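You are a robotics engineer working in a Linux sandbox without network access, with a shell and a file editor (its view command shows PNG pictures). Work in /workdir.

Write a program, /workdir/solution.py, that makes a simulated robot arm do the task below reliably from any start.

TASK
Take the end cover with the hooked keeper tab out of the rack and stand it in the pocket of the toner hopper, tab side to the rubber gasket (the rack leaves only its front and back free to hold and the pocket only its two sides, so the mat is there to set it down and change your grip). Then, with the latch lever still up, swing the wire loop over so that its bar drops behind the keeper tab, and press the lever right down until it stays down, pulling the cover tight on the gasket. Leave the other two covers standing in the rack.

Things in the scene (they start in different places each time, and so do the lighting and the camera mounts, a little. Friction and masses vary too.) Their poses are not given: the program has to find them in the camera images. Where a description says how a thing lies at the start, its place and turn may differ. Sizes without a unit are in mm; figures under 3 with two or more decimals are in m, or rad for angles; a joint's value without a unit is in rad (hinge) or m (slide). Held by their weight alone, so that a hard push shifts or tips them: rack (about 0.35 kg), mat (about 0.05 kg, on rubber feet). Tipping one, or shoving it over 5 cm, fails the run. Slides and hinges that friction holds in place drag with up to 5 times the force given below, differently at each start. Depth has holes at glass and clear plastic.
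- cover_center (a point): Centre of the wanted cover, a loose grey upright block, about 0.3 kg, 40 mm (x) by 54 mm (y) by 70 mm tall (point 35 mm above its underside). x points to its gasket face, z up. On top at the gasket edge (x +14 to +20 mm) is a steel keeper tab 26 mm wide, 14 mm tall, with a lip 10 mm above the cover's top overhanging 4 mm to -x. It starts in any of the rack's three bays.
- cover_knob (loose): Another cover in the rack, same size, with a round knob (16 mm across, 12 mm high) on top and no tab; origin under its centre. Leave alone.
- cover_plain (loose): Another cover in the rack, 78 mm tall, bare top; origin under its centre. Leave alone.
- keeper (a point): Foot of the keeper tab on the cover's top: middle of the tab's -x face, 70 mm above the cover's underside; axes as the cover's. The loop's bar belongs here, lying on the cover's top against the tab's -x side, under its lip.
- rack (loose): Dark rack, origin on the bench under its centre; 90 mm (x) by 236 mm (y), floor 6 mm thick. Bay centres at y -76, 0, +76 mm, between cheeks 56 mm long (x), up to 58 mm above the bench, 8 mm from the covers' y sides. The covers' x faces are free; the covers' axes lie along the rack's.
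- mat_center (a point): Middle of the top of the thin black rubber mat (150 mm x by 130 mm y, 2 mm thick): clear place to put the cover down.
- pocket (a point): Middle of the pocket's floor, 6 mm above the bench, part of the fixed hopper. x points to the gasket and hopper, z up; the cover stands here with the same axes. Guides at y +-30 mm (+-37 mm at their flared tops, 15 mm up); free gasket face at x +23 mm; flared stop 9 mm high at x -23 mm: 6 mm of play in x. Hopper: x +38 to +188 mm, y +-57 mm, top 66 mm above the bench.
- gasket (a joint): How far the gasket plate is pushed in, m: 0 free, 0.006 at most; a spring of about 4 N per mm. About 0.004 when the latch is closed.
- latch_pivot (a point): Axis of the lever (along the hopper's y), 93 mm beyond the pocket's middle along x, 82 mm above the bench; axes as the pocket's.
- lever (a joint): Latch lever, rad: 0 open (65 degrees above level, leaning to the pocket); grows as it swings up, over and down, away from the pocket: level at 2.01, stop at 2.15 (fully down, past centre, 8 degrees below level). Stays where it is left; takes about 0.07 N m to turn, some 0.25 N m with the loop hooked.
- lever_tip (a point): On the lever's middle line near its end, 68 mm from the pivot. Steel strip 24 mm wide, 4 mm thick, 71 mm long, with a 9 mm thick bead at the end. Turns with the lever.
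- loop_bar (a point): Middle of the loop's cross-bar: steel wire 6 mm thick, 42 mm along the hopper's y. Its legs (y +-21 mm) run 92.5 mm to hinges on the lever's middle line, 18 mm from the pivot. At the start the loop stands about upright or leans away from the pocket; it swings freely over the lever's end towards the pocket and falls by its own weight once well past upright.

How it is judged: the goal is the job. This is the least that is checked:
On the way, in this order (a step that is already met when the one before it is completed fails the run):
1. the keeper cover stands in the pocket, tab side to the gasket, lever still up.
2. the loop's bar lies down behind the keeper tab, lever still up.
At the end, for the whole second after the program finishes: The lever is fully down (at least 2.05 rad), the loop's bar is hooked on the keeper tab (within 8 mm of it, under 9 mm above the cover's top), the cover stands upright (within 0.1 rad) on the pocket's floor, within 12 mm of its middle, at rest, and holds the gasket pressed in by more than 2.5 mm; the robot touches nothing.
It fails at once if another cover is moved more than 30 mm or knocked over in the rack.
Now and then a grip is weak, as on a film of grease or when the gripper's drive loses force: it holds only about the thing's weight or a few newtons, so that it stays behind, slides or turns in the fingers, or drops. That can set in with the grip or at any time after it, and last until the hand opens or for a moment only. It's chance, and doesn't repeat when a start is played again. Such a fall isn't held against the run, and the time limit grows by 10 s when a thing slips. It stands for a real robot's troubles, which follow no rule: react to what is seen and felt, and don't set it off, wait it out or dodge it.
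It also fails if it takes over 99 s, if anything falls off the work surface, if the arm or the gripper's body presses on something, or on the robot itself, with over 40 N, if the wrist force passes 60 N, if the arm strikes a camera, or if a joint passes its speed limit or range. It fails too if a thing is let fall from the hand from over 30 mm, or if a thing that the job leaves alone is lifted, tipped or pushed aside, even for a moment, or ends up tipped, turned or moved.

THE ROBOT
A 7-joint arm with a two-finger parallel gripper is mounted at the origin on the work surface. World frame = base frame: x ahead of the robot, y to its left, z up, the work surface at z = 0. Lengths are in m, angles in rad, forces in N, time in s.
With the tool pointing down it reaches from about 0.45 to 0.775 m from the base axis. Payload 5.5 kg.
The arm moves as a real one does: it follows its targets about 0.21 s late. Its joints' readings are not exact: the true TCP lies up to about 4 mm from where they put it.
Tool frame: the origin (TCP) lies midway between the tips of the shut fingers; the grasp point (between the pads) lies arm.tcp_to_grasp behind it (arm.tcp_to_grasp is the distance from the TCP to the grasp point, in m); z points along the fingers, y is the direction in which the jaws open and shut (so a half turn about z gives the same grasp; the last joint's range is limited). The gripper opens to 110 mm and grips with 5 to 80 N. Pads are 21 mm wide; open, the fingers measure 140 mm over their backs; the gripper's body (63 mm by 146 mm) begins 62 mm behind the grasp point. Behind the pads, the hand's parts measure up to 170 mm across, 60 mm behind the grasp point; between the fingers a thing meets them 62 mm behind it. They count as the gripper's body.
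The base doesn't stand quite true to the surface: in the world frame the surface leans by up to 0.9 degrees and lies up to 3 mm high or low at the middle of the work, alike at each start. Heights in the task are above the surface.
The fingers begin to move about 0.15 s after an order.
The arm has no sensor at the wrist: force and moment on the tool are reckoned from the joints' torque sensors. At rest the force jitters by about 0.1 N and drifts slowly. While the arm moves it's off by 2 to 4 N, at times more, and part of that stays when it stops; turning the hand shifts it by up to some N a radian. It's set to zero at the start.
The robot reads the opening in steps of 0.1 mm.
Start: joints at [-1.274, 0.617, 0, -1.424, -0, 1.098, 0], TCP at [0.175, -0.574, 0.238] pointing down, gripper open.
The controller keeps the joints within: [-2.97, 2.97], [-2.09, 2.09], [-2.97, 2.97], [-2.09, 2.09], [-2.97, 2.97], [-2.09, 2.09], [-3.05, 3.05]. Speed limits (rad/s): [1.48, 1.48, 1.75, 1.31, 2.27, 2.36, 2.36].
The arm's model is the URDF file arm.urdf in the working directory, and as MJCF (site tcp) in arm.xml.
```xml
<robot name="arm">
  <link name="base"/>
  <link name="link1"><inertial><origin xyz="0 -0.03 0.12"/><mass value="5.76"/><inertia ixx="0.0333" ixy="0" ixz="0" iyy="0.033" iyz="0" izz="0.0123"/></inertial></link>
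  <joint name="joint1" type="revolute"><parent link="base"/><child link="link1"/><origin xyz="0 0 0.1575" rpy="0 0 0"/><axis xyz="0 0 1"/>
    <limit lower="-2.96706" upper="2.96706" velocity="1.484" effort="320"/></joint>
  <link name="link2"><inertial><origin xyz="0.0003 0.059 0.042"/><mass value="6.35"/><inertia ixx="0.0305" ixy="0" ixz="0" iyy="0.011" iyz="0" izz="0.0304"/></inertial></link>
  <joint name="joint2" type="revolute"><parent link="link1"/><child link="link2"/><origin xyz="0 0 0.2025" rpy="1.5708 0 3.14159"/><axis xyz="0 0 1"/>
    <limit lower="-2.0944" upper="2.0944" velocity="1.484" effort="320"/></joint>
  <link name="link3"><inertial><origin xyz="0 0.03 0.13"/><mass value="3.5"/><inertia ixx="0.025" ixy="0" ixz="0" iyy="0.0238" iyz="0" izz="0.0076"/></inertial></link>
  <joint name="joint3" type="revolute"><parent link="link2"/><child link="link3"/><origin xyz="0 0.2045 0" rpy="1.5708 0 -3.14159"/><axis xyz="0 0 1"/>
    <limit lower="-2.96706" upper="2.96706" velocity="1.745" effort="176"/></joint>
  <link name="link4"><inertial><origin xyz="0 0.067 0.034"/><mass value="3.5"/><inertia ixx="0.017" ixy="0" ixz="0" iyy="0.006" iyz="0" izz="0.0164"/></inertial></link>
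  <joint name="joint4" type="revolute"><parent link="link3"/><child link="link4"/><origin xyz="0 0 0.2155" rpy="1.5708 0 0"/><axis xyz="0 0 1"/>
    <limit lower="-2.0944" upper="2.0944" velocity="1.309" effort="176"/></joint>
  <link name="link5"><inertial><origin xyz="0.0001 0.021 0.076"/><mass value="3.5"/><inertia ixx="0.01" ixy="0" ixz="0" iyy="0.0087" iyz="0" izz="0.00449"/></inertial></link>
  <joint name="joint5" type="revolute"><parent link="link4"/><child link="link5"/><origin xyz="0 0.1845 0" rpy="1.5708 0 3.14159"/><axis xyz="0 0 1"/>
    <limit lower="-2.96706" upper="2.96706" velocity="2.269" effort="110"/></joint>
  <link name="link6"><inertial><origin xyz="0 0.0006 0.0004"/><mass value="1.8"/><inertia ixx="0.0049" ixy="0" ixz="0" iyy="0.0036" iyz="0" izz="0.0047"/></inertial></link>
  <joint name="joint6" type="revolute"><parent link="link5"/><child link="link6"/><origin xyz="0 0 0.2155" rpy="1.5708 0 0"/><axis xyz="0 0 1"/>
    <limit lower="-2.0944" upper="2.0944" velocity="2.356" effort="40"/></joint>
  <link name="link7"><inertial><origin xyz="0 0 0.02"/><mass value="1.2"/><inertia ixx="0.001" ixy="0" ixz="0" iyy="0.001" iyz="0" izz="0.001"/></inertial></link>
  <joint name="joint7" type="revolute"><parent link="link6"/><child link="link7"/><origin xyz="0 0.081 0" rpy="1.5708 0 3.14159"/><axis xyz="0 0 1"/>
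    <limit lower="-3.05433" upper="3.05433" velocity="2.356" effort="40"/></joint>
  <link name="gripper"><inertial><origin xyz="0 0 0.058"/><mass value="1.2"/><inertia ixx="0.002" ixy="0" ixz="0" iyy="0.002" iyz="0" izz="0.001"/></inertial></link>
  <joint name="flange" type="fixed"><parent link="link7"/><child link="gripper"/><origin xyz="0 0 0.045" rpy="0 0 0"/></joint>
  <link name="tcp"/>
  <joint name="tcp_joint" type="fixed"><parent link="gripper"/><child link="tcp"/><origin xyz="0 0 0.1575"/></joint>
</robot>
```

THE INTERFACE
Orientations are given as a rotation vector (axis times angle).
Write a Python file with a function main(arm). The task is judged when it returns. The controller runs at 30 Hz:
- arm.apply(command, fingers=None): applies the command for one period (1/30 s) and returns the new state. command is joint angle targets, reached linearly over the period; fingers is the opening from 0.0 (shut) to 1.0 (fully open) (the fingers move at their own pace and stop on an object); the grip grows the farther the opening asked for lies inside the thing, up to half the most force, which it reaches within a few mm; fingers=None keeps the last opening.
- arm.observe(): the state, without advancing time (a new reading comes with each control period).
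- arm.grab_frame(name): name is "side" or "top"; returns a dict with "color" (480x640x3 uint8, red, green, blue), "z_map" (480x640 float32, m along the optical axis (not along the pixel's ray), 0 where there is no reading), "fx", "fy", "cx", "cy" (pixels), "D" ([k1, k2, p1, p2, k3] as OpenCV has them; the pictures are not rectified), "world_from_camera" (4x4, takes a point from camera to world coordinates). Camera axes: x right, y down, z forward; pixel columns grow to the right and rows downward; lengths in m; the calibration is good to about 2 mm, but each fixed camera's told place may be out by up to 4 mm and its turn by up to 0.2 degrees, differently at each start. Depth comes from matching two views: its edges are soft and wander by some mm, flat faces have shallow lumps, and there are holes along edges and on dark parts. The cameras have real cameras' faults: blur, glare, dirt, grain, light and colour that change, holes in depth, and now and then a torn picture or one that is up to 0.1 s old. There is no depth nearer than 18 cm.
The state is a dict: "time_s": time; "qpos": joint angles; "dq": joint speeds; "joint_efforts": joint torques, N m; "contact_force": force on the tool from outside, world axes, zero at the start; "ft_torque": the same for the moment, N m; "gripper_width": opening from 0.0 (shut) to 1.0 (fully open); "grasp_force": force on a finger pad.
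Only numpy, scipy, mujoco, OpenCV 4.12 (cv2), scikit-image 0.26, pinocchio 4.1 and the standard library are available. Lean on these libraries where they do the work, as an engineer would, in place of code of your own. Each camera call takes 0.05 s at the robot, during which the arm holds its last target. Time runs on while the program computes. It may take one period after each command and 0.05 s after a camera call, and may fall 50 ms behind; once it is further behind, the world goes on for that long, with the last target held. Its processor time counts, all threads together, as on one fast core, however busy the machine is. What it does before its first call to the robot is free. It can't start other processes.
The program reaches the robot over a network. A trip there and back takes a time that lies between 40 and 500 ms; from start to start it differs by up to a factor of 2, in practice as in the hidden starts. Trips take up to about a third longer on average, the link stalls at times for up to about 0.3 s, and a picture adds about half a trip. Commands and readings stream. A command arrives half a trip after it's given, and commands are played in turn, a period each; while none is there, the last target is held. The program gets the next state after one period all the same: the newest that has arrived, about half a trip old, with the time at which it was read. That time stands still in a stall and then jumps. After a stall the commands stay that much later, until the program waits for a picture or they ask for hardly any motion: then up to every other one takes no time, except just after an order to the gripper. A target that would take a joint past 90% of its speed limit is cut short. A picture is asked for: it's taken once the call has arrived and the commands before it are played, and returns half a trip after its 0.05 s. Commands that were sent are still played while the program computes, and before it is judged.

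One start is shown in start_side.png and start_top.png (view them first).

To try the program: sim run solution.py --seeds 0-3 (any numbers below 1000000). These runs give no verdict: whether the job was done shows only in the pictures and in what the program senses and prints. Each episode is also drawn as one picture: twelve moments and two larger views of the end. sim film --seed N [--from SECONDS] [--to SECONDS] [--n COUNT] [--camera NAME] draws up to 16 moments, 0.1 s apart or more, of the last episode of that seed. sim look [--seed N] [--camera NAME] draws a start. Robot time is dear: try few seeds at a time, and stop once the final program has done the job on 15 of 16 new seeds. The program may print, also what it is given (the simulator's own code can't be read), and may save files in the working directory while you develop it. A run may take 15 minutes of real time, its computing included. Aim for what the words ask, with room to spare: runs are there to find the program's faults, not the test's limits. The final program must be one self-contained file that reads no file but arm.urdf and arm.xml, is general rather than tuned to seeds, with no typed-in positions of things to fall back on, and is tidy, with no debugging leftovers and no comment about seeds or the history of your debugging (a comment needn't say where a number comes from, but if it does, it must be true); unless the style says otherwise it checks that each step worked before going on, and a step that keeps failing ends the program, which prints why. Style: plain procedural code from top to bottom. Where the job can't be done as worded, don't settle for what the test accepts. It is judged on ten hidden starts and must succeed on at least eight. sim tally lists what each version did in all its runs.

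View /workdir/start_side.png

View /workdir/start_top.png

```bash
cd /workdir; ls -la; cat arm.xml; sim --help; nproc; python -V
```

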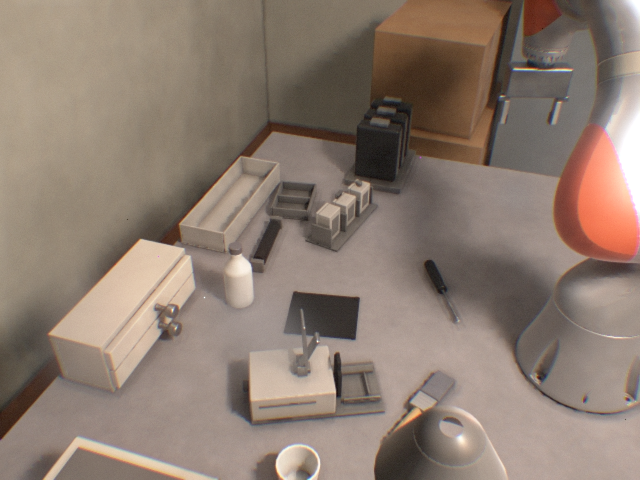

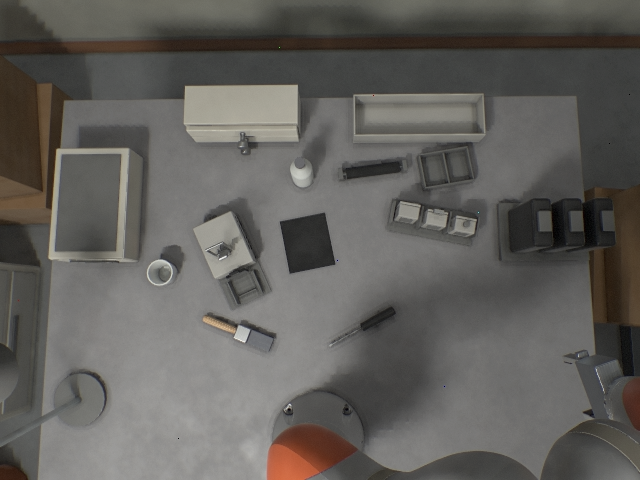

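```text
total 800
drwxr-xr-x  3 agent agent   4096 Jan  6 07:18 .
drwxr-xr-x 23 root  root    4096 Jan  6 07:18 ..
-rw-r--r--  1 agent agent   3287 Jan  1  1970 arm.urdf
-rw-r--r--  1 agent agent   2241 Jan  1  1970 arm.xml
drwxr-xr-x  2 agent agent   4096 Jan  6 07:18 pics
-rw-r--r--  1 agent agent 434790 Jan  1  1970 start_side.png
-rw-r--r--  1 agent agent 357566 Jan  1  1970 start_top.png
<mujoco model="arm">
  <compiler angle="radian" eulerseq="XYZ"/>
  <worldbody>
    <body name="link1" pos="0 0 0.1575" euler="0 0 0">
      <joint name="joint1" axis="0 0 1" range="-2.96706 2.96706" armature="6.61"/>
      <inertial pos="0 -0.03 0.12" mass="5.76" fullinertia="0.0333 0.033 0.0123 0 0 0"/>
      <body name="link2" pos="0 0 0.2025" euler="1.5708 0 3.14159">
        <joint name="joint2" axis="0 0 1" range="-2.0944 2.0944" armature="6.61"/>
        <inertial pos="0.0003 0.059 0.042" mass="6.35" fullinertia="0.0305 0.011 0.0304 0 0 0"/>
        <body name="link3" pos="0 0.2045 0" euler="1.5708 0 -3.14159">
          <joint name="joint3" axis="0 0 1" range="-2.96706 2.96706" armature="3.13"/>
          <inertial pos="0 0.03 0.13" mass="3.5" fullinertia="0.025 0.0238 0.0076 0 0 0"/>
          <body name="link4" pos="0 0 0.2155" euler="1.5708 0 0">
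            <joint name="joint4" axis="0 0 1" range="-2.0944 2.0944" armature="3.13"/>
            <inertial pos="0 0.067 0.034" mass="3.5" fullinertia="0.017 0.006 0.0164 0 0 0"/>
            <body name="link5" pos="0 0.1845 0" euler="1.5708 0 3.14159">
              <joint name="joint5" axis="0 0 1" range="-2.96706 2.96706" armature="1.76"/>
              <inertial pos="0.0001 0.021 0.076" mass="3.5" fullinertia="0.01 0.0087 0.00449 0 0 0"/>
              <body name="link6" pos="0 0 0.2155" euler="1.5708 0 0">
                <joint name="joint6" axis="0 0 1" range="-2.0944 2.0944" armature="0.514"/>
                <inertial pos="0 0.0006 0.0004" mass="1.8" fullinertia="0.0049 0.0036 0.0047 0 0 0"/>
                <body name="link7" pos="0 0.081 0" euler="1.5708 0 3.14159">
                  <joint name="joint7" axis="0 0 1" range="-3.05433 3.05433" armature="0.504"/>
                  <inertial pos="0 0 0.02" mass="1.2" fullinertia="0.001 0.001 0.001 0 0 0"/>
                  <body name="gripper" pos="0 0 0.045" euler="0 0 0">
                    <inertial pos="0 0 0.058" mass="1.2" diaginertia="0.002 0.002 0.001"/>
                    <site name="tcp" pos="0 0 0.1575"/>
                  </body>
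                </body>
              </body>
            </body>
          </body>
        </body>
      </body>
    </body>
  </worldbody>
</mujoco>usage: sim [-h] {run,look,film,tally} ...

positional arguments:
  {run,look,film,tally}

options:
  -h, --help            show this help message and exit
4
Python 3.13.15
```

```bash
cd /workdir; for c in run look film tally; do sim $c --help; done; ls pics; sim tally
```

```text
usage: sim run [-h] [--seeds SEEDS] [--film] program

positional arguments:
  program

options:
  -h, --help     show this help message and exit
  --seeds SEEDS
  --film
usage: sim look [-h] [--seed SEED] [--camera CAMERA]

options:
  -h, --help       show this help message and exit
  --seed SEED
  --camera CAMERA
usage: sim film [-h] [--seed SEED] [--from START] [--to STOP] [--n N]
                [--camera CAMERA]

options:
  -h, --help       show this help message and exit
  --seed SEED
  --from START
  --to STOP
  --n N
  --camera CAMERA
usage: sim tally [-h] [program]

positional arguments:
  program

options:
  -h, --help  show this help message and exit
no runs yet
```

```bash
cd /workdir; mkdir -p data dev; cat > dev/grab.py <<'E'
import numpy as np, pickle, time, os
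def main(arm):
    s=arm.observe()
    print(s, arm.tcp_to_grasp, [a for a in dir(arm) if not a.startswith('_')])
    fr={'side':[], 'top':[]}
    for i in range(5):
        for n in fr:
            fr[n].append(arm.grab_frame(n))
        print(arm.observe()['time_s'])
    k=len(os.listdir('/workdir/data'))
    pickle.dump(fr,open('/workdir/data/g_%d.pkl'%int(time.time()*1000),'wb'))
    for n in fr:
        print({k:v for k,v in fr[n][0].items() if k not in('color','z_map')})
E
time sim run dev/grab.py --seeds 0-5; ls -la data pics
```

```text
seed 0: ran (3.01 s, 0.05 s of it while the program computed)
  peaks (forces smoothed over 0.04 s; joint_speed as a share of its limit): {'wrist_N': 0.05, 'joint_speed': 0.0}
  printed:
    {'time_s': 0.0, 'qpos': array([-1.27400395e+00,  6.17298010e-01,  7.56586190e-06, -1.42439815e+00,
            1.18058891e-07,  1.09828992e+00,  7.38874125e-06]), 'dq': array([-0.00071126, -0.00061672, -0.00060372,  0.00025137,  0.00032195,
            0.00227548,  0.00044005]), 'joint_efforts': array([ 2.39744327e-01, -6.05823419e+01, -3.18109708e-01,  2.44874388e+01,
           -6.19355909e-01,  5.72638610e-02,  4.24629117e-03]), 'contact_force': array([0., 0., 0.]), 'ft_torque': array([-0.00259284, -0.00167714, -0.00390004]), 'grasp_force': 0.0, 'gripper_width': 1.0001719457013574} 0.0125 ['PlanningError', 'apply', 'grab_frame', 'observe', 'tcp_to_grasp']
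    0.2667
    0.6
    0.9917
    1.3
    1.625
    {'fx': 605.4, 'fy': 605.4, 'cx': 328.0, 'cy': 245.0, 'D': array([0.0334, 0.    , 0.    , 0.    , 0.    ]), 'world_from_camera': array([[-0.95133473, -0.19403036,  0.23940437,  0.22839803],
           [-0.30757732,  0.55014052, -0.77636435,  0.94113186],
           [ 0.01893221, -0.81221772, -0.58304712,  0.86234964],
           [ 0.        ,  0.        ,  0.        ,  1.        ]])}
    {'fx': 461.06, 'fy': 460.9133333333333, 'cx': 322.09999999999997, 'cy': 239.18666666666664, 'D': array([ 7.630e-03, -4.988e-02, -9.000e-05, -4.700e-04,  3.309e-02]), 'world_from_camera': array([[-0.00590588, -0.98966699,  0.1432633 ,  0.36417205],
           [-0.99983467,  0.00338024, -0.01786632, -0.01644636],
           [ 0.01719745, -0.14334513, -0.98952333,  1.25943773],
           [ 0.        ,  0.        ,  0.        ,  1.        ]])}
seed 1: ran (2.98 s)
  peaks (forces smoothed over 0.04 s; joint_speed as a share of its limit): {'wrist_N': 0.05, 'joint_speed': 0.0}
  printed:
    {'time_s': 0.0, 'qpos': array([-1.27399919e+00,  6.17302374e-01,  9.25152889e-07, -1.42440289e+00,
            1.46319992e-06,  1.09830251e+00, -2.02324156e-06]), 'dq': array([-0.00058277, -0.0002904 ,  0.00107273,  0.00101153,  0.00043225,
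            0.0016085 ,  0.00069179]), 'joint_efforts': array([ 2.40362506e-01, -6.05777421e+01, -3.15898398e-01,  2.44929144e+01,
           -6.15258431e-01,  5.90305215e-02,  4.17427006e-03]), 'contact_force': array([0., 0., 0.]), 'ft_torque': array([ 0.00384859, -0.00880541,  0.00260517]), 'grasp_force': 0.0, 'gripper_width': 1.0001719457013574} 0.0125 ['PlanningError', 'apply', 'grab_frame', 'observe', 'tcp_to_grasp']
    0.3167
    0.65
    0.975
    1.3167
    1.6333
    {'fx': 605.4, 'fy': 605.4, 'cx': 328.0, 'cy': 245.0, 'D': array([0.0334, 0.    , 0.    , 0.    , 0.    ]), 'world_from_camera': array([[-0.9595243 , -0.15456999,  0.23541717,  0.22790228],
           [-0.28125024,  0.56909071, -0.7726798 ,  0.95588221],
           [-0.01454061, -0.80761618, -0.5895292 ,  0.8763051 ],
           [ 0.        ,  0.        ,  0.        ,  1.        ]])}
    {'fx': 461.06, 'fy': 460.9133333333333, 'cx': 322.09999999999997, 'cy': 239.18666666666664, 'D': array([ 7.630e-03, -4.988e-02, -9.000e-05, -4.700e-04,  3.309e-02]), 'world_from_camera': array([[-0.02003935, -0.98819172,  0.15190638,  0.34912891],
           [-0.99971881,  0.01787854, -0.01557725, -0.00628618],
           [ 0.01267744, -0.15217582, -0.98827213,  1.28192636],
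           [ 0.        ,  0.        ,  0.        ,  1.        ]])}
seed 2: ran (2.91 s)
  peaks (forces smoothed over 0.04 s; joint_speed as a share of its limit): {'wrist_N': 0.05, 'joint_speed': 0.0}
  printed:
    {'time_s': 0.0, 'qpos': array([-1.27399278e+00,  6.17302537e-01,  3.98772959e-06, -1.42439859e+00,
           -3.71748974e-06,  1.09830633e+00,  1.15019206e-06]), 'dq': array([ 7.15192227e-04,  6.01944939e-05,  6.50593632e-04, -3.89230298e-04,
            3.23778539e-04,  1.16014460e-03,  4.20174271e-04]), 'joint_efforts': array([ 2.39661344e-01, -6.05819642e+01, -3.22773221e-01,  2.44873886e+01,
           -6.18095734e-01,  5.75760455e-02, -7.29162192e-04]), 'contact_force': array([0., 0., 0.]), 'ft_torque': array([ 0.00096926,  0.00505667, -0.00275405]), 'grasp_force': 0.0, 'gripper_width': 1.0001719457013574} 0.0125 ['PlanningError', 'apply', 'grab_frame', 'observe', 'tcp_to_grasp']
    0.35
    0.6667
    0.975
    1.2917
    1.5833
    {'fx': 605.4, 'fy': 605.4, 'cx': 328.0, 'cy': 245.0, 'D': array([0.0334, 0.    , 0.    , 0.    , 0.    ]), 'world_from_camera': array([[-0.95080501, -0.18901899,  0.24544175,  0.22361231],
           [-0.3096918 ,  0.56000621, -0.76842959,  0.95890593],
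           [ 0.00779889, -0.806638  , -0.59099434,  0.89766255],
           [ 0.        ,  0.        ,  0.        ,  1.        ]])}
    {'fx': 461.06, 'fy': 460.9133333333333, 'cx': 322.09999999999997, 'cy': 239.18666666666664, 'D': array([ 7.630e-03, -4.988e-02, -9.000e-05, -4.700e-04,  3.309e-02]), 'world_from_camera': array([[ 0.01478231, -0.98908853,  0.14657886,  0.35880363],
           [-0.99897901, -0.02086806, -0.04006811,  0.01167024],
           [ 0.04268972, -0.14583691, -0.98838716,  1.28473358],
           [ 0.        ,  0.        ,  0.        ,  1.        ]])}
seed 3: ran (3.56 s, 0.05 s of it while the program computed)
  peaks (forces smoothed over 0.04 s; joint_speed as a share of its limit): {'wrist_N': 0.05, 'joint_speed': 0.0}
  printed:
    {'time_s': 0.0, 'qpos': array([-1.27399740e+00,  6.17301680e-01, -7.68296236e-07, -1.42439913e+00,
            7.87203483e-06,  1.09830000e+00,  2.65171309e-06]), 'dq': array([ 2.56524086e-04,  2.33615966e-04, -4.93993257e-05, -1.84641781e-04,
           -1.01933194e-04,  4.06868282e-04,  3.05585317e-04]), 'joint_efforts': array([ 2.44331380e-01, -6.05799999e+01, -3.20371696e-01,  2.44831878e+01,
           -6.18215322e-01,  6.02459076e-02,  5.13427617e-03]), 'contact_force': array([0., 0., 0.]), 'ft_torque': array([-0.00256141, -0.00356082, -0.00544511]), 'grasp_force': 0.0, 'gripper_width': 1.0001719457013574} 0.0125 ['PlanningError', 'apply', 'grab_frame', 'observe', 'tcp_to_grasp']
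    0.3667
    0.8
    1.25
    1.7
    2.1583
    {'fx': 605.4, 'fy': 605.4, 'cx': 328.0, 'cy': 245.0, 'D': array([0.0334, 0.    , 0.    , 0.    , 0.    ]), 'world_from_camera': array([[-0.95382328, -0.1789428 ,  0.24124807,  0.20798932],
           [-0.30009856,  0.53368928, -0.79064316,  0.9630626 ],
           [ 0.01272839, -0.82653205, -0.56274573,  0.86175919],
           [ 0.        ,  0.        ,  0.        ,  1.        ]])}
    {'fx': 461.06, 'fy': 460.9133333333333, 'cx': 322.09999999999997, 'cy': 239.18666666666664, 'D': array([ 7.630e-03, -4.988e-02, -9.000e-05, -4.700e-04,  3.309e-02]), 'world_from_camera': array([[ 0.02320467, -0.99282692,  0.11728707,  0.37206537],
           [-0.99970889, -0.02381951, -0.00384298, -0.0052303 ],
           [ 0.00660913, -0.11716375, -0.99309062,  1.28632884],
           [ 0.        ,  0.        ,  0.        ,  1.        ]])}
seed 4: ran (2.88 s)
  peaks (forces smoothed over 0.04 s; joint_speed as a share of its limit): {'wrist_N': 0.05, 'joint_speed': 0.0}
  printed:
    {'time_s': 0.0, 'qpos': array([-1.27399807e+00,  6.17302574e-01,  2.64308745e-06, -1.42439532e+00,
            2.45650269e-06,  1.09829968e+00, -7.68159343e-06]), 'dq': array([-8.66190004e-05, -6.43013077e-04, -2.79395672e-04,  4.58602765e-04,
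            2.35074204e-04,  7.65497616e-04,  3.03307042e-04]), 'joint_efforts': array([ 2.41312076e-01, -6.05856869e+01, -3.22052626e-01,  2.44882322e+01,
           -6.20307845e-01,  6.36316402e-02, -1.84347266e-03]), 'contact_force': array([0., 0., 0.]), 'ft_torque': array([ 0.01011384, -0.00726418,  0.01086111]), 'grasp_force': 0.0, 'gripper_width': 1.0001719457013574} 0.0125 ['PlanningError', 'apply', 'grab_frame', 'observe', 'tcp_to_grasp']
    0.2667
    0.575
    0.8917
    1.2083
    1.55
    {'fx': 605.4, 'fy': 605.4, 'cx': 328.0, 'cy': 245.0, 'D': array([0.0334, 0.    , 0.    , 0.    , 0.    ]), 'world_from_camera': array([[-0.96377243, -0.16574761,  0.2089747 ,  0.24362094],
           [-0.2666144 ,  0.57600272, -0.7727468 ,  0.92965071],
           [ 0.00771094, -0.80046773, -0.59932625,  0.89119944],
           [ 0.        ,  0.        ,  0.        ,  1.        ]])}
    {'fx': 461.06, 'fy': 460.9133333333333, 'cx': 322.09999999999997, 'cy': 239.18666666666664, 'D': array([ 7.630e-03, -4.988e-02, -9.000e-05, -4.700e-04,  3.309e-02]), 'world_from_camera': array([[ 1.32303384e-02, -9.87966900e-01,  1.54098547e-01,
             3.49772773e-01],
           [-9.99911305e-01, -1.33080193e-02,  5.27469470e-04,
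            -1.90325162e-02],
           [ 1.52962407e-03, -1.54091858e-01, -9.88055342e-01,
             1.28638366e+00],
           [ 0.00000000e+00,  0.00000000e+00,  0.00000000e+00,
             1.00000000e+00]])}
seed 5: ran (3.54 s)
  peaks (forces smoothed over 0.04 s; joint_speed as a share of its limit): {'wrist_N': 0.05, 'joint_speed': 0.0}
  printed:
    {'time_s': 0.0, 'qpos': array([-1.27399704e+00,  6.17297525e-01,  1.40492481e-06, -1.42440640e+00,
            3.36107637e-06,  1.09829370e+00, -9.12382684e-06]), 'dq': array([-0.00026355, -0.00103171,  0.00039121,  0.00023767,  0.00028539,
           -0.00016673, -0.00020615]), 'joint_efforts': array([ 2.43230657e-01, -6.05868041e+01, -3.17836801e-01,  2.44810705e+01,
           -6.21137897e-01,  5.64336829e-02,  6.12341600e-03]), 'contact_force': array([0., 0., 0.]), 'ft_torque': array([-0.00085474,  0.00228786,  0.00366746]), 'grasp_force': 0.0, 'gripper_width': 1.0001719457013574} 0.0125 ['PlanningError', 'apply', 'grab_frame', 'observe', 'tcp_to_grasp']
    0.5
    0.8833
    1.3083
    1.725
    2.2
    {'fx': 605.4, 'fy': 605.4, 'cx': 328.0, 'cy': 245.0, 'D': array([0.0334, 0.    , 0.    , 0.    , 0.    ]), 'world_from_camera': array([[-0.95771497, -0.15132033,  0.24471246,  0.21202566],
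           [-0.28713285,  0.55691417, -0.77935957,  0.95283338],
           [-0.01835088, -0.81666931, -0.57681408,  0.88067969],
           [ 0.        ,  0.        ,  0.        ,  1.        ]])}
    {'fx': 461.06, 'fy': 460.9133333333333, 'cx': 322.09999999999997, 'cy': 239.18666666666664, 'D': array([ 7.630e-03, -4.988e-02, -9.000e-05, -4.700e-04,  3.309e-02]), 'world_from_camera': array([[-0.0147843 , -0.99026774,  0.13838797,  0.35804786],
           [-0.99937764,  0.01020134, -0.03376775,  0.00607692],
           [ 0.03202737, -0.13880108, -0.98980226,  1.27309011],
           [ 0.        ,  0.        ,  0.        ,  1.        ]])}
6 run
data:
total 126032
drwxr-xr-x 2 agent agent     4096 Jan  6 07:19 .
drwxr-xr-x 5 agent agent     4096 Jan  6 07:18 ..
-rw-r--r-- 1 agent agent 21508057 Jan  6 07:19 g_1799219943470.pkl
-rw-r--r-- 1 agent agent 21508057 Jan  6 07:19 g_1799219943483.pkl
-rw-r--r-- 1 agent agent 21508057 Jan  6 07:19 g_1799219943512.pkl
-rw-r--r-- 1 agent agent 21508057 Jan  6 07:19 g_1799219944162.pkl
-rw-r--r-- 1 agent agent 21508057 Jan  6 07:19 g_1799219949907.pkl
-rw-r--r-- 1 agent agent 21508057 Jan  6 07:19 g_1799219950256.pkl

pics:
total 8
drwxr-xr-x 2 agent agent 4096 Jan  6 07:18 .
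drwxr-xr-x 5 agent agent 4096 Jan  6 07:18 ..

real	0m14.986s
user	0m0.027s
sys	0m0.000s
```

```bash
cd /workdir; cat > dev/v.py <<'E'
import pickle,glob,numpy as np,cv2
key={0.228398:0,0.227902:1,0.223612:2,0.207989:3,0.243621:4,0.212026:5}
import os
for f in glob.glob('data/g_1*.pkl'):
    fr=pickle.load(open(f,'rb'))
    os.rename(f,'data/s%d.pkl'%key[round(fr['side'][0]['world_from_camera'][0,3],6)])
for n in('side','top'):
    ims=[]
    for i in range(6):
        fr=pickle.load(open(f'data/s{i}.pkl','rb'))
        ims.append(fr[n][0]['color'][:,:,::-1])
    cv2.imwrite(f'pics/all_{n}.png',np.vstack([np.hstack(ims[:3]),np.hstack(ims[3:])]))
E
python dev/v.py; python -c "import matplotlib; print(matplotlib.__version__)"; ls /workdir /workdir/pics
```

View /workdir/pics/all_side.png

View /workdir/pics/all_top.png

```text
/workdir:
arm.urdf
arm.xml
data
dev
pics
start_side.png
start_top.png

/workdir/pics:
all_side.png
all_top.png
Traceback (most recent call last):
  File "<string>", line 1, in <module>
    import matplotlib; print(matplotlib.__version__)
    ^^^^^^^^^^^^^^^^^
ModuleNotFoundError: No module named 'matplotlib'
```

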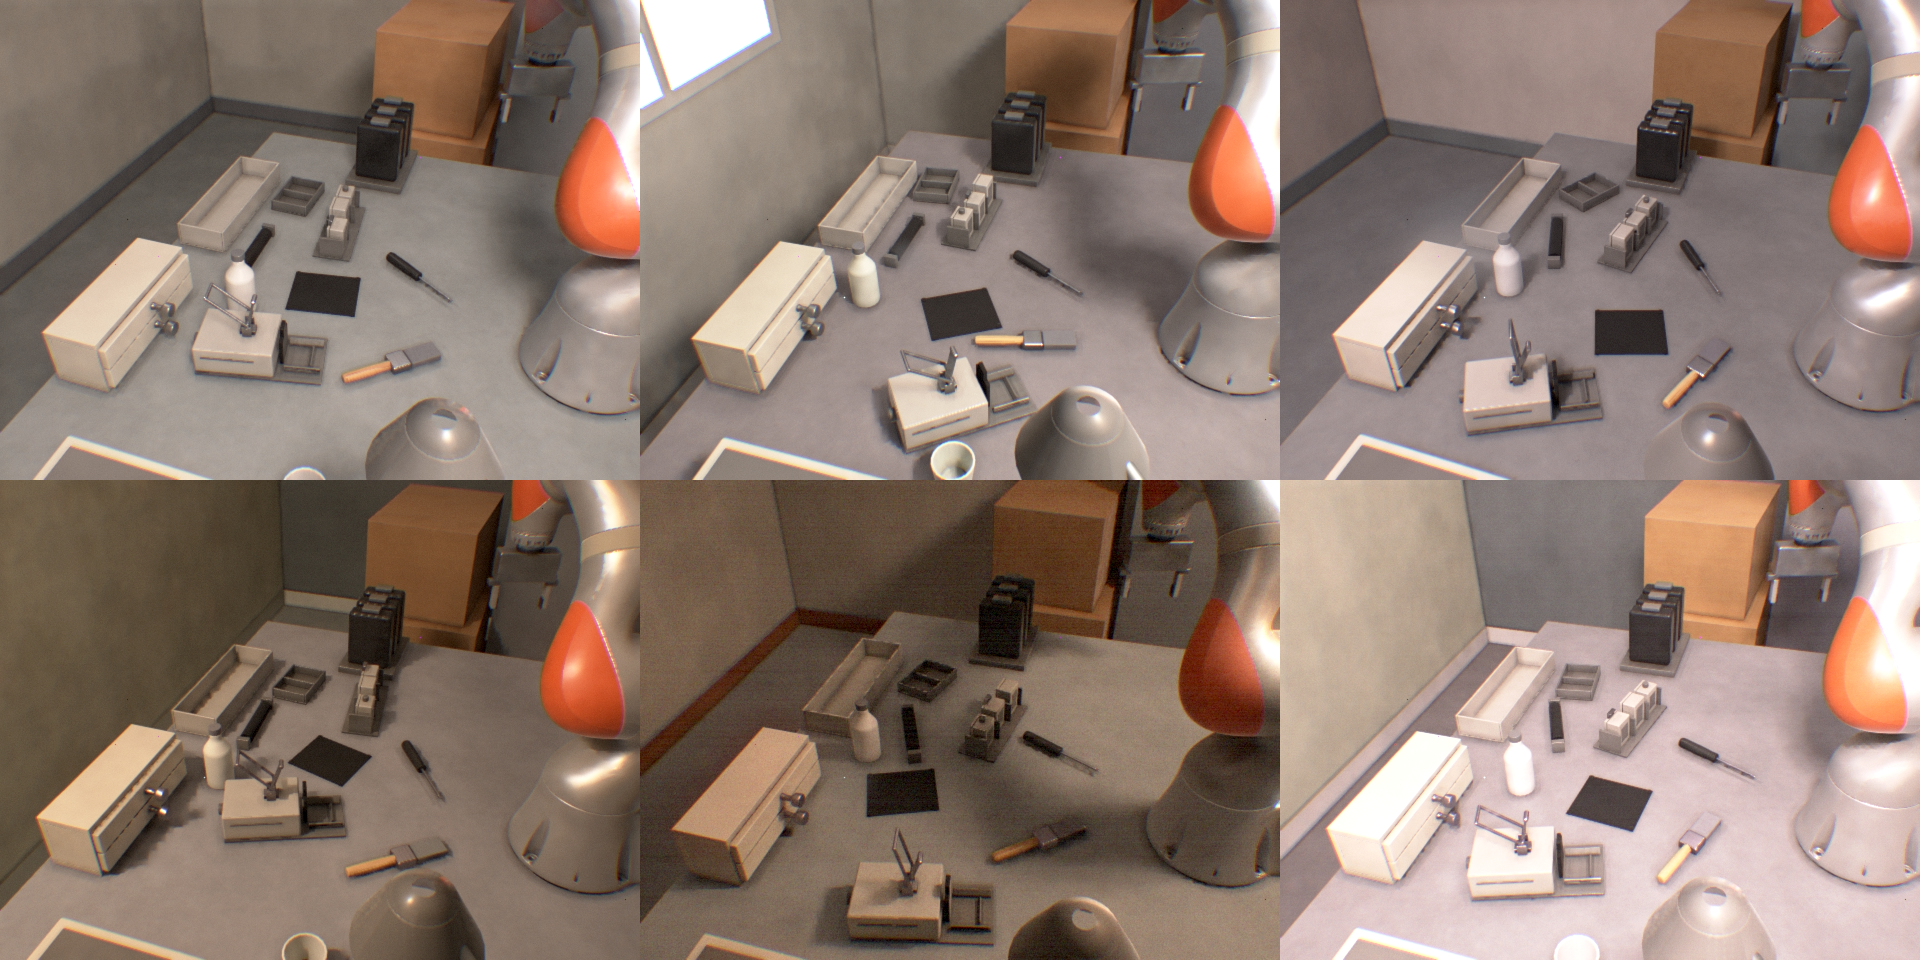

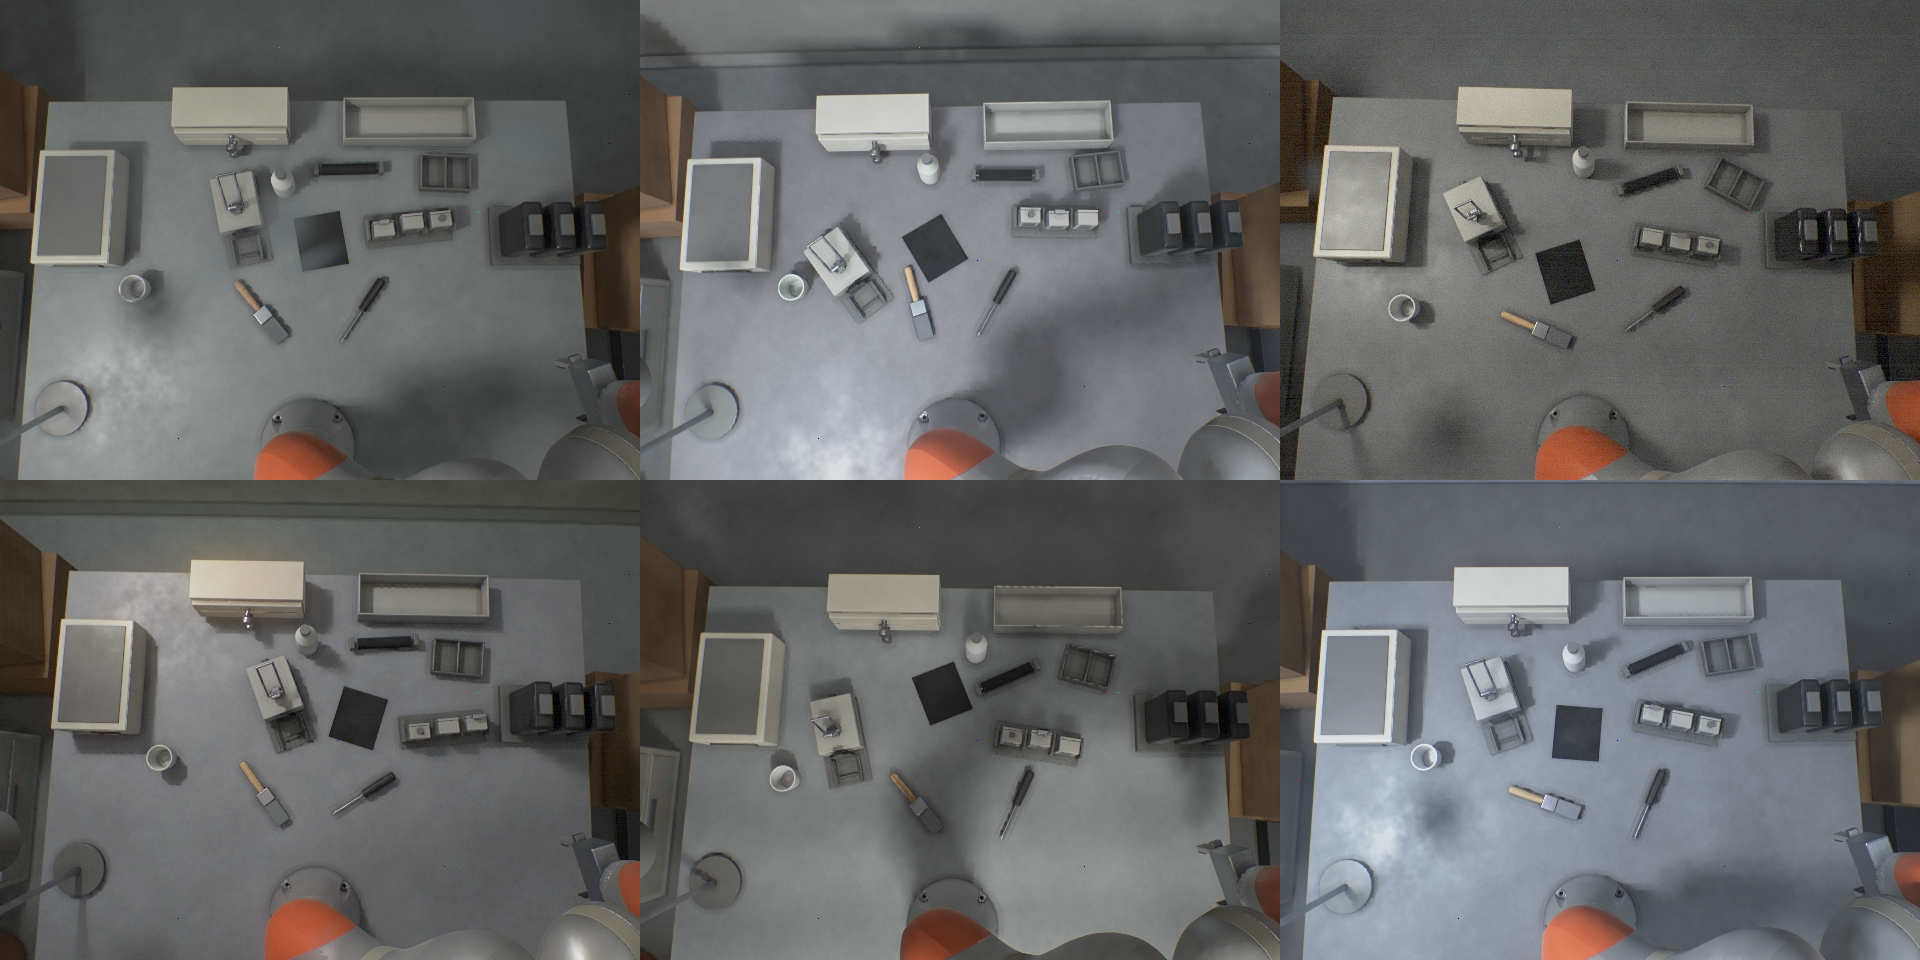

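```bash
cd /workdir; cat > dev/common.py <<'E'
import pickle,numpy as np,cv2,warnings
warnings.simplefilter('ignore')
def load(i): return pickle.load(open(f'/workdir/data/s{i}.pkl','rb'))
def K(f): return np.array([[f['fx'],0,f['cx']],[0,f['fy'],f['cy']],[0,0,1]])
def rays(f):
    u,v=np.meshgrid(np.arange(640.),np.arange(480.))
    p=cv2.undistortPoints(np.stack([u,v],-1).reshape(-1,1,2),K(f),f['D']).reshape(480,640,2)
    return np.dstack([p,np.ones((480,640))])
def cloud(fs):
    z=np.stack([f['z_map'] for f in fs]); z[z==0]=np.nan
    z=np.nanmedian(z,0); f=fs[0]; T=f['world_from_camera']
    return (rays(f)*z[...,None])@T[:3,:3].T+T[:3,3]
def proj(f,P):
    T=np.linalg.inv(f['world_from_camera'])
    p,_=cv2.projectPoints(np.asarray(P,float).reshape(-1,3)@T[:3,:3].T+T[:3,3],np.zeros(3),np.zeros(3),K(f),f['D']); return p.reshape(-1,2)
def hm(z,lo=-.005,hi=.12):
    im=cv2.applyColorMap(np.clip((np.nan_to_num(z)-lo)/(hi-lo)*255,0,255).astype(np.uint8),cv2.COLORMAP_TURBO); im[np.isnan(z)]=0; return im
def crop(im,c,r,s,inter=cv2.INTER_CUBIC):
    M=np.array([[s,0,-(c[0]-r)*s],[0,s,-(c[1]-r)*s]],float); return cv2.warpAffine(im,M,(int(2*r*s),)*2,flags=inter)
E
cat > dev/v2.py <<'E'
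from common import *
C={'hop':{'top':[(238,215),(205,272),(203,225),(280,225),(200,257),(215,222)],'side':[(255,335),(315,390),(245,380),(280,315),(275,420),(250,370)]},
'rack':{'top':[(410,225),(417,220),(398,243),(445,248),(398,262),(400,240)],'side':[(340,220),(332,210),(352,230),(365,218),(350,240),(352,238)]}}
for o in C:
  for n in C[o]:
    a=[];b=[]
    for i in range(6):
        fs=load(i)[n]; c=C[o][n][i]
        col=np.mean([f['color'] for f in fs],0).astype(np.uint8)[:,:,::-1]
        r={'top':60,'side':80}[n] if o=='hop' else 53; s=320/r if o=='hop' else 6
        s=round(s)
        a.append(crop(np.ascontiguousarray(col),c,r,s)); b.append(crop(hm(cloud(fs)[...,2]),c,r,s,cv2.INTER_NEAREST))
    cv2.imwrite(f'/workdir/pics/{o}_{n}.png',np.vstack([np.hstack(a[:3]),np.hstack(a[3:])]))
    cv2.imwrite(f'/workdir/pics/{o}_{n}_d.png',np.vstack([np.hstack(b[:3]),np.hstack(b[3:])]))
E
cd dev; python v2.py
```

View /workdir/pics/hop_side.png

View /workdir/pics/hop_side_d.png

View /workdir/pics/hop_top.png

View /workdir/pics/hop_top_d.png

View /workdir/pics/rack_top.png

View /workdir/pics/rack_top_d.png

View /workdir/pics/rack_side.png

View /workdir/pics/rack_side_d.png

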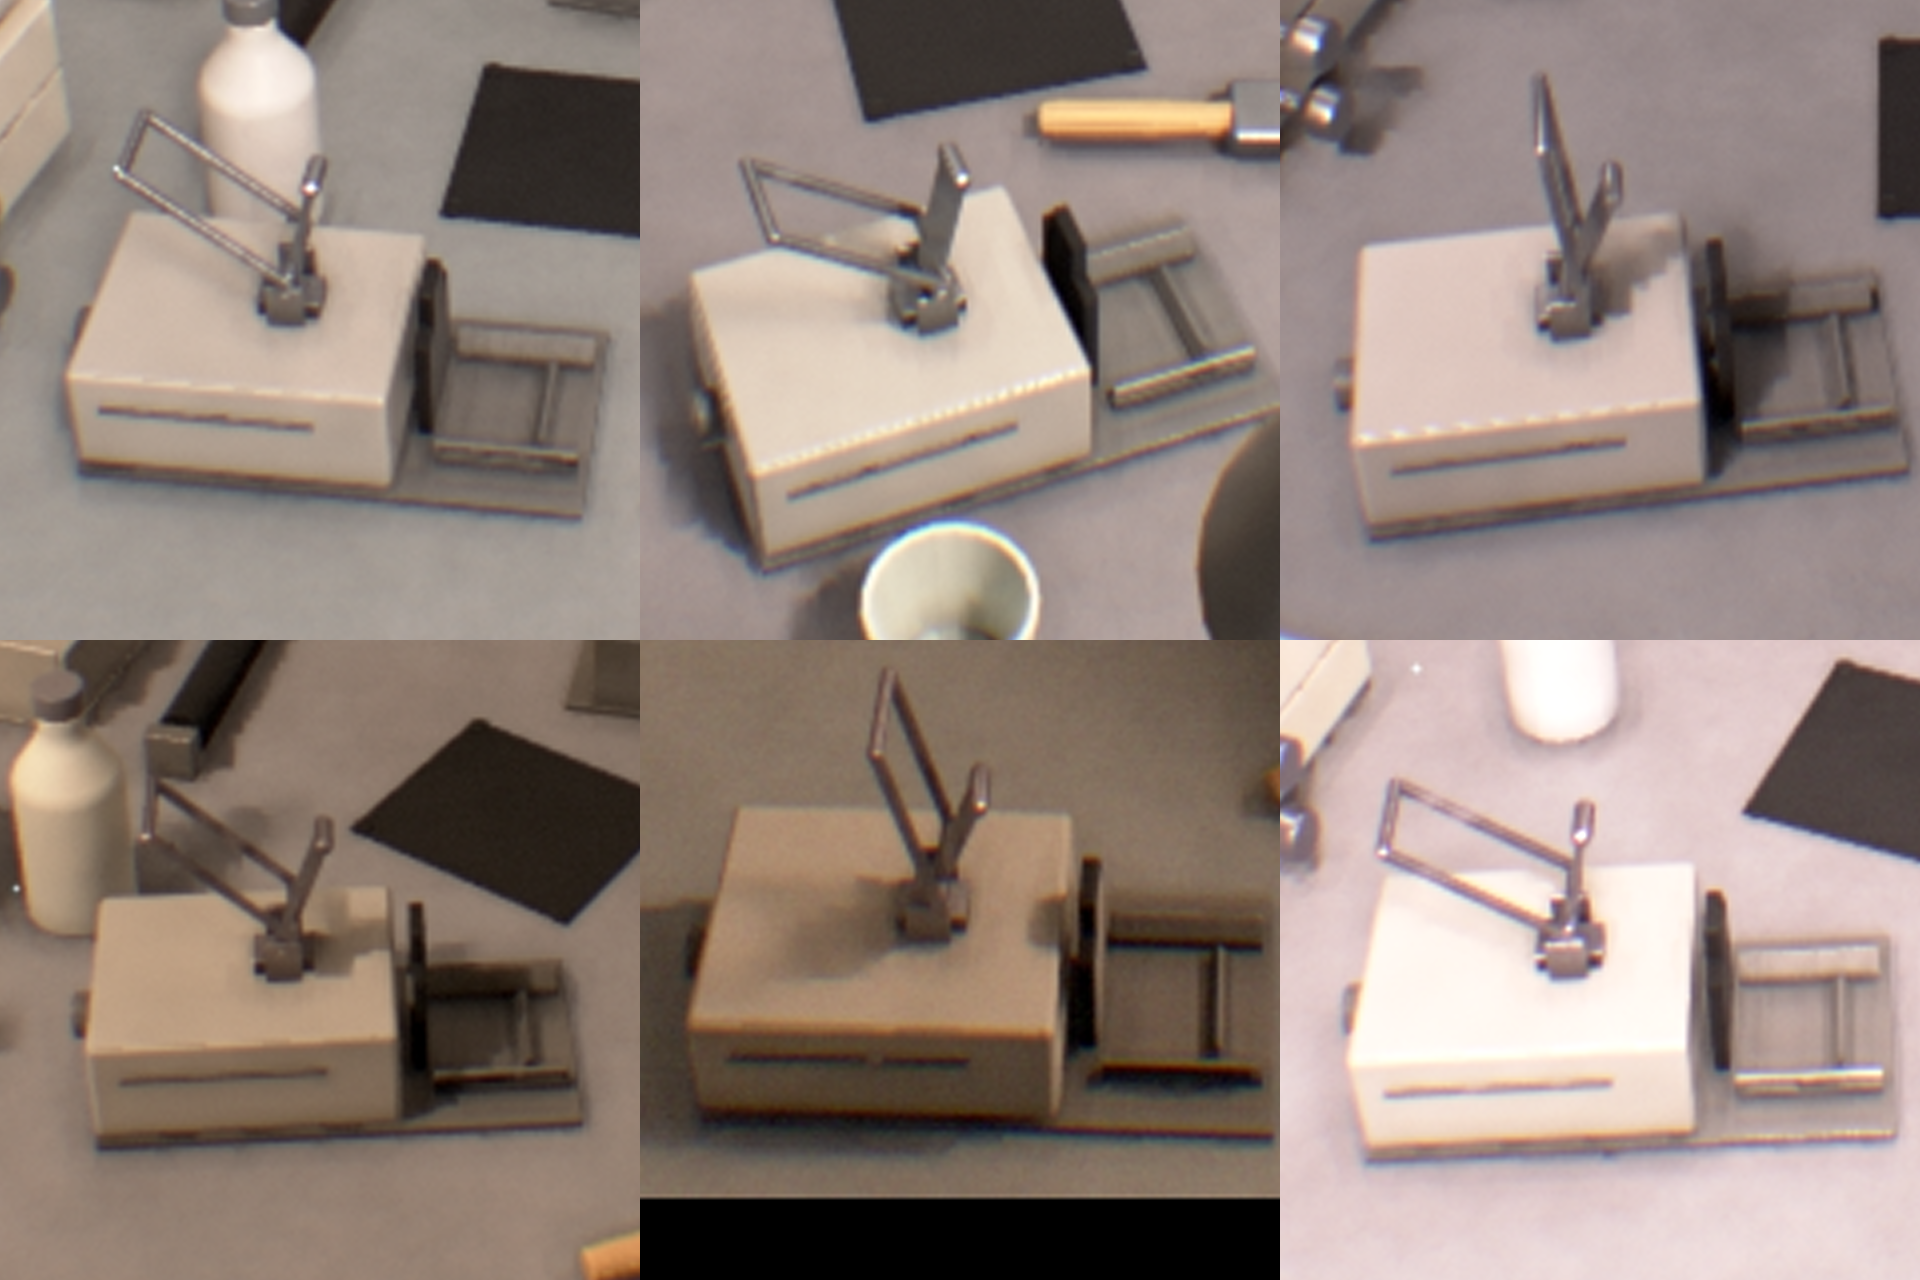

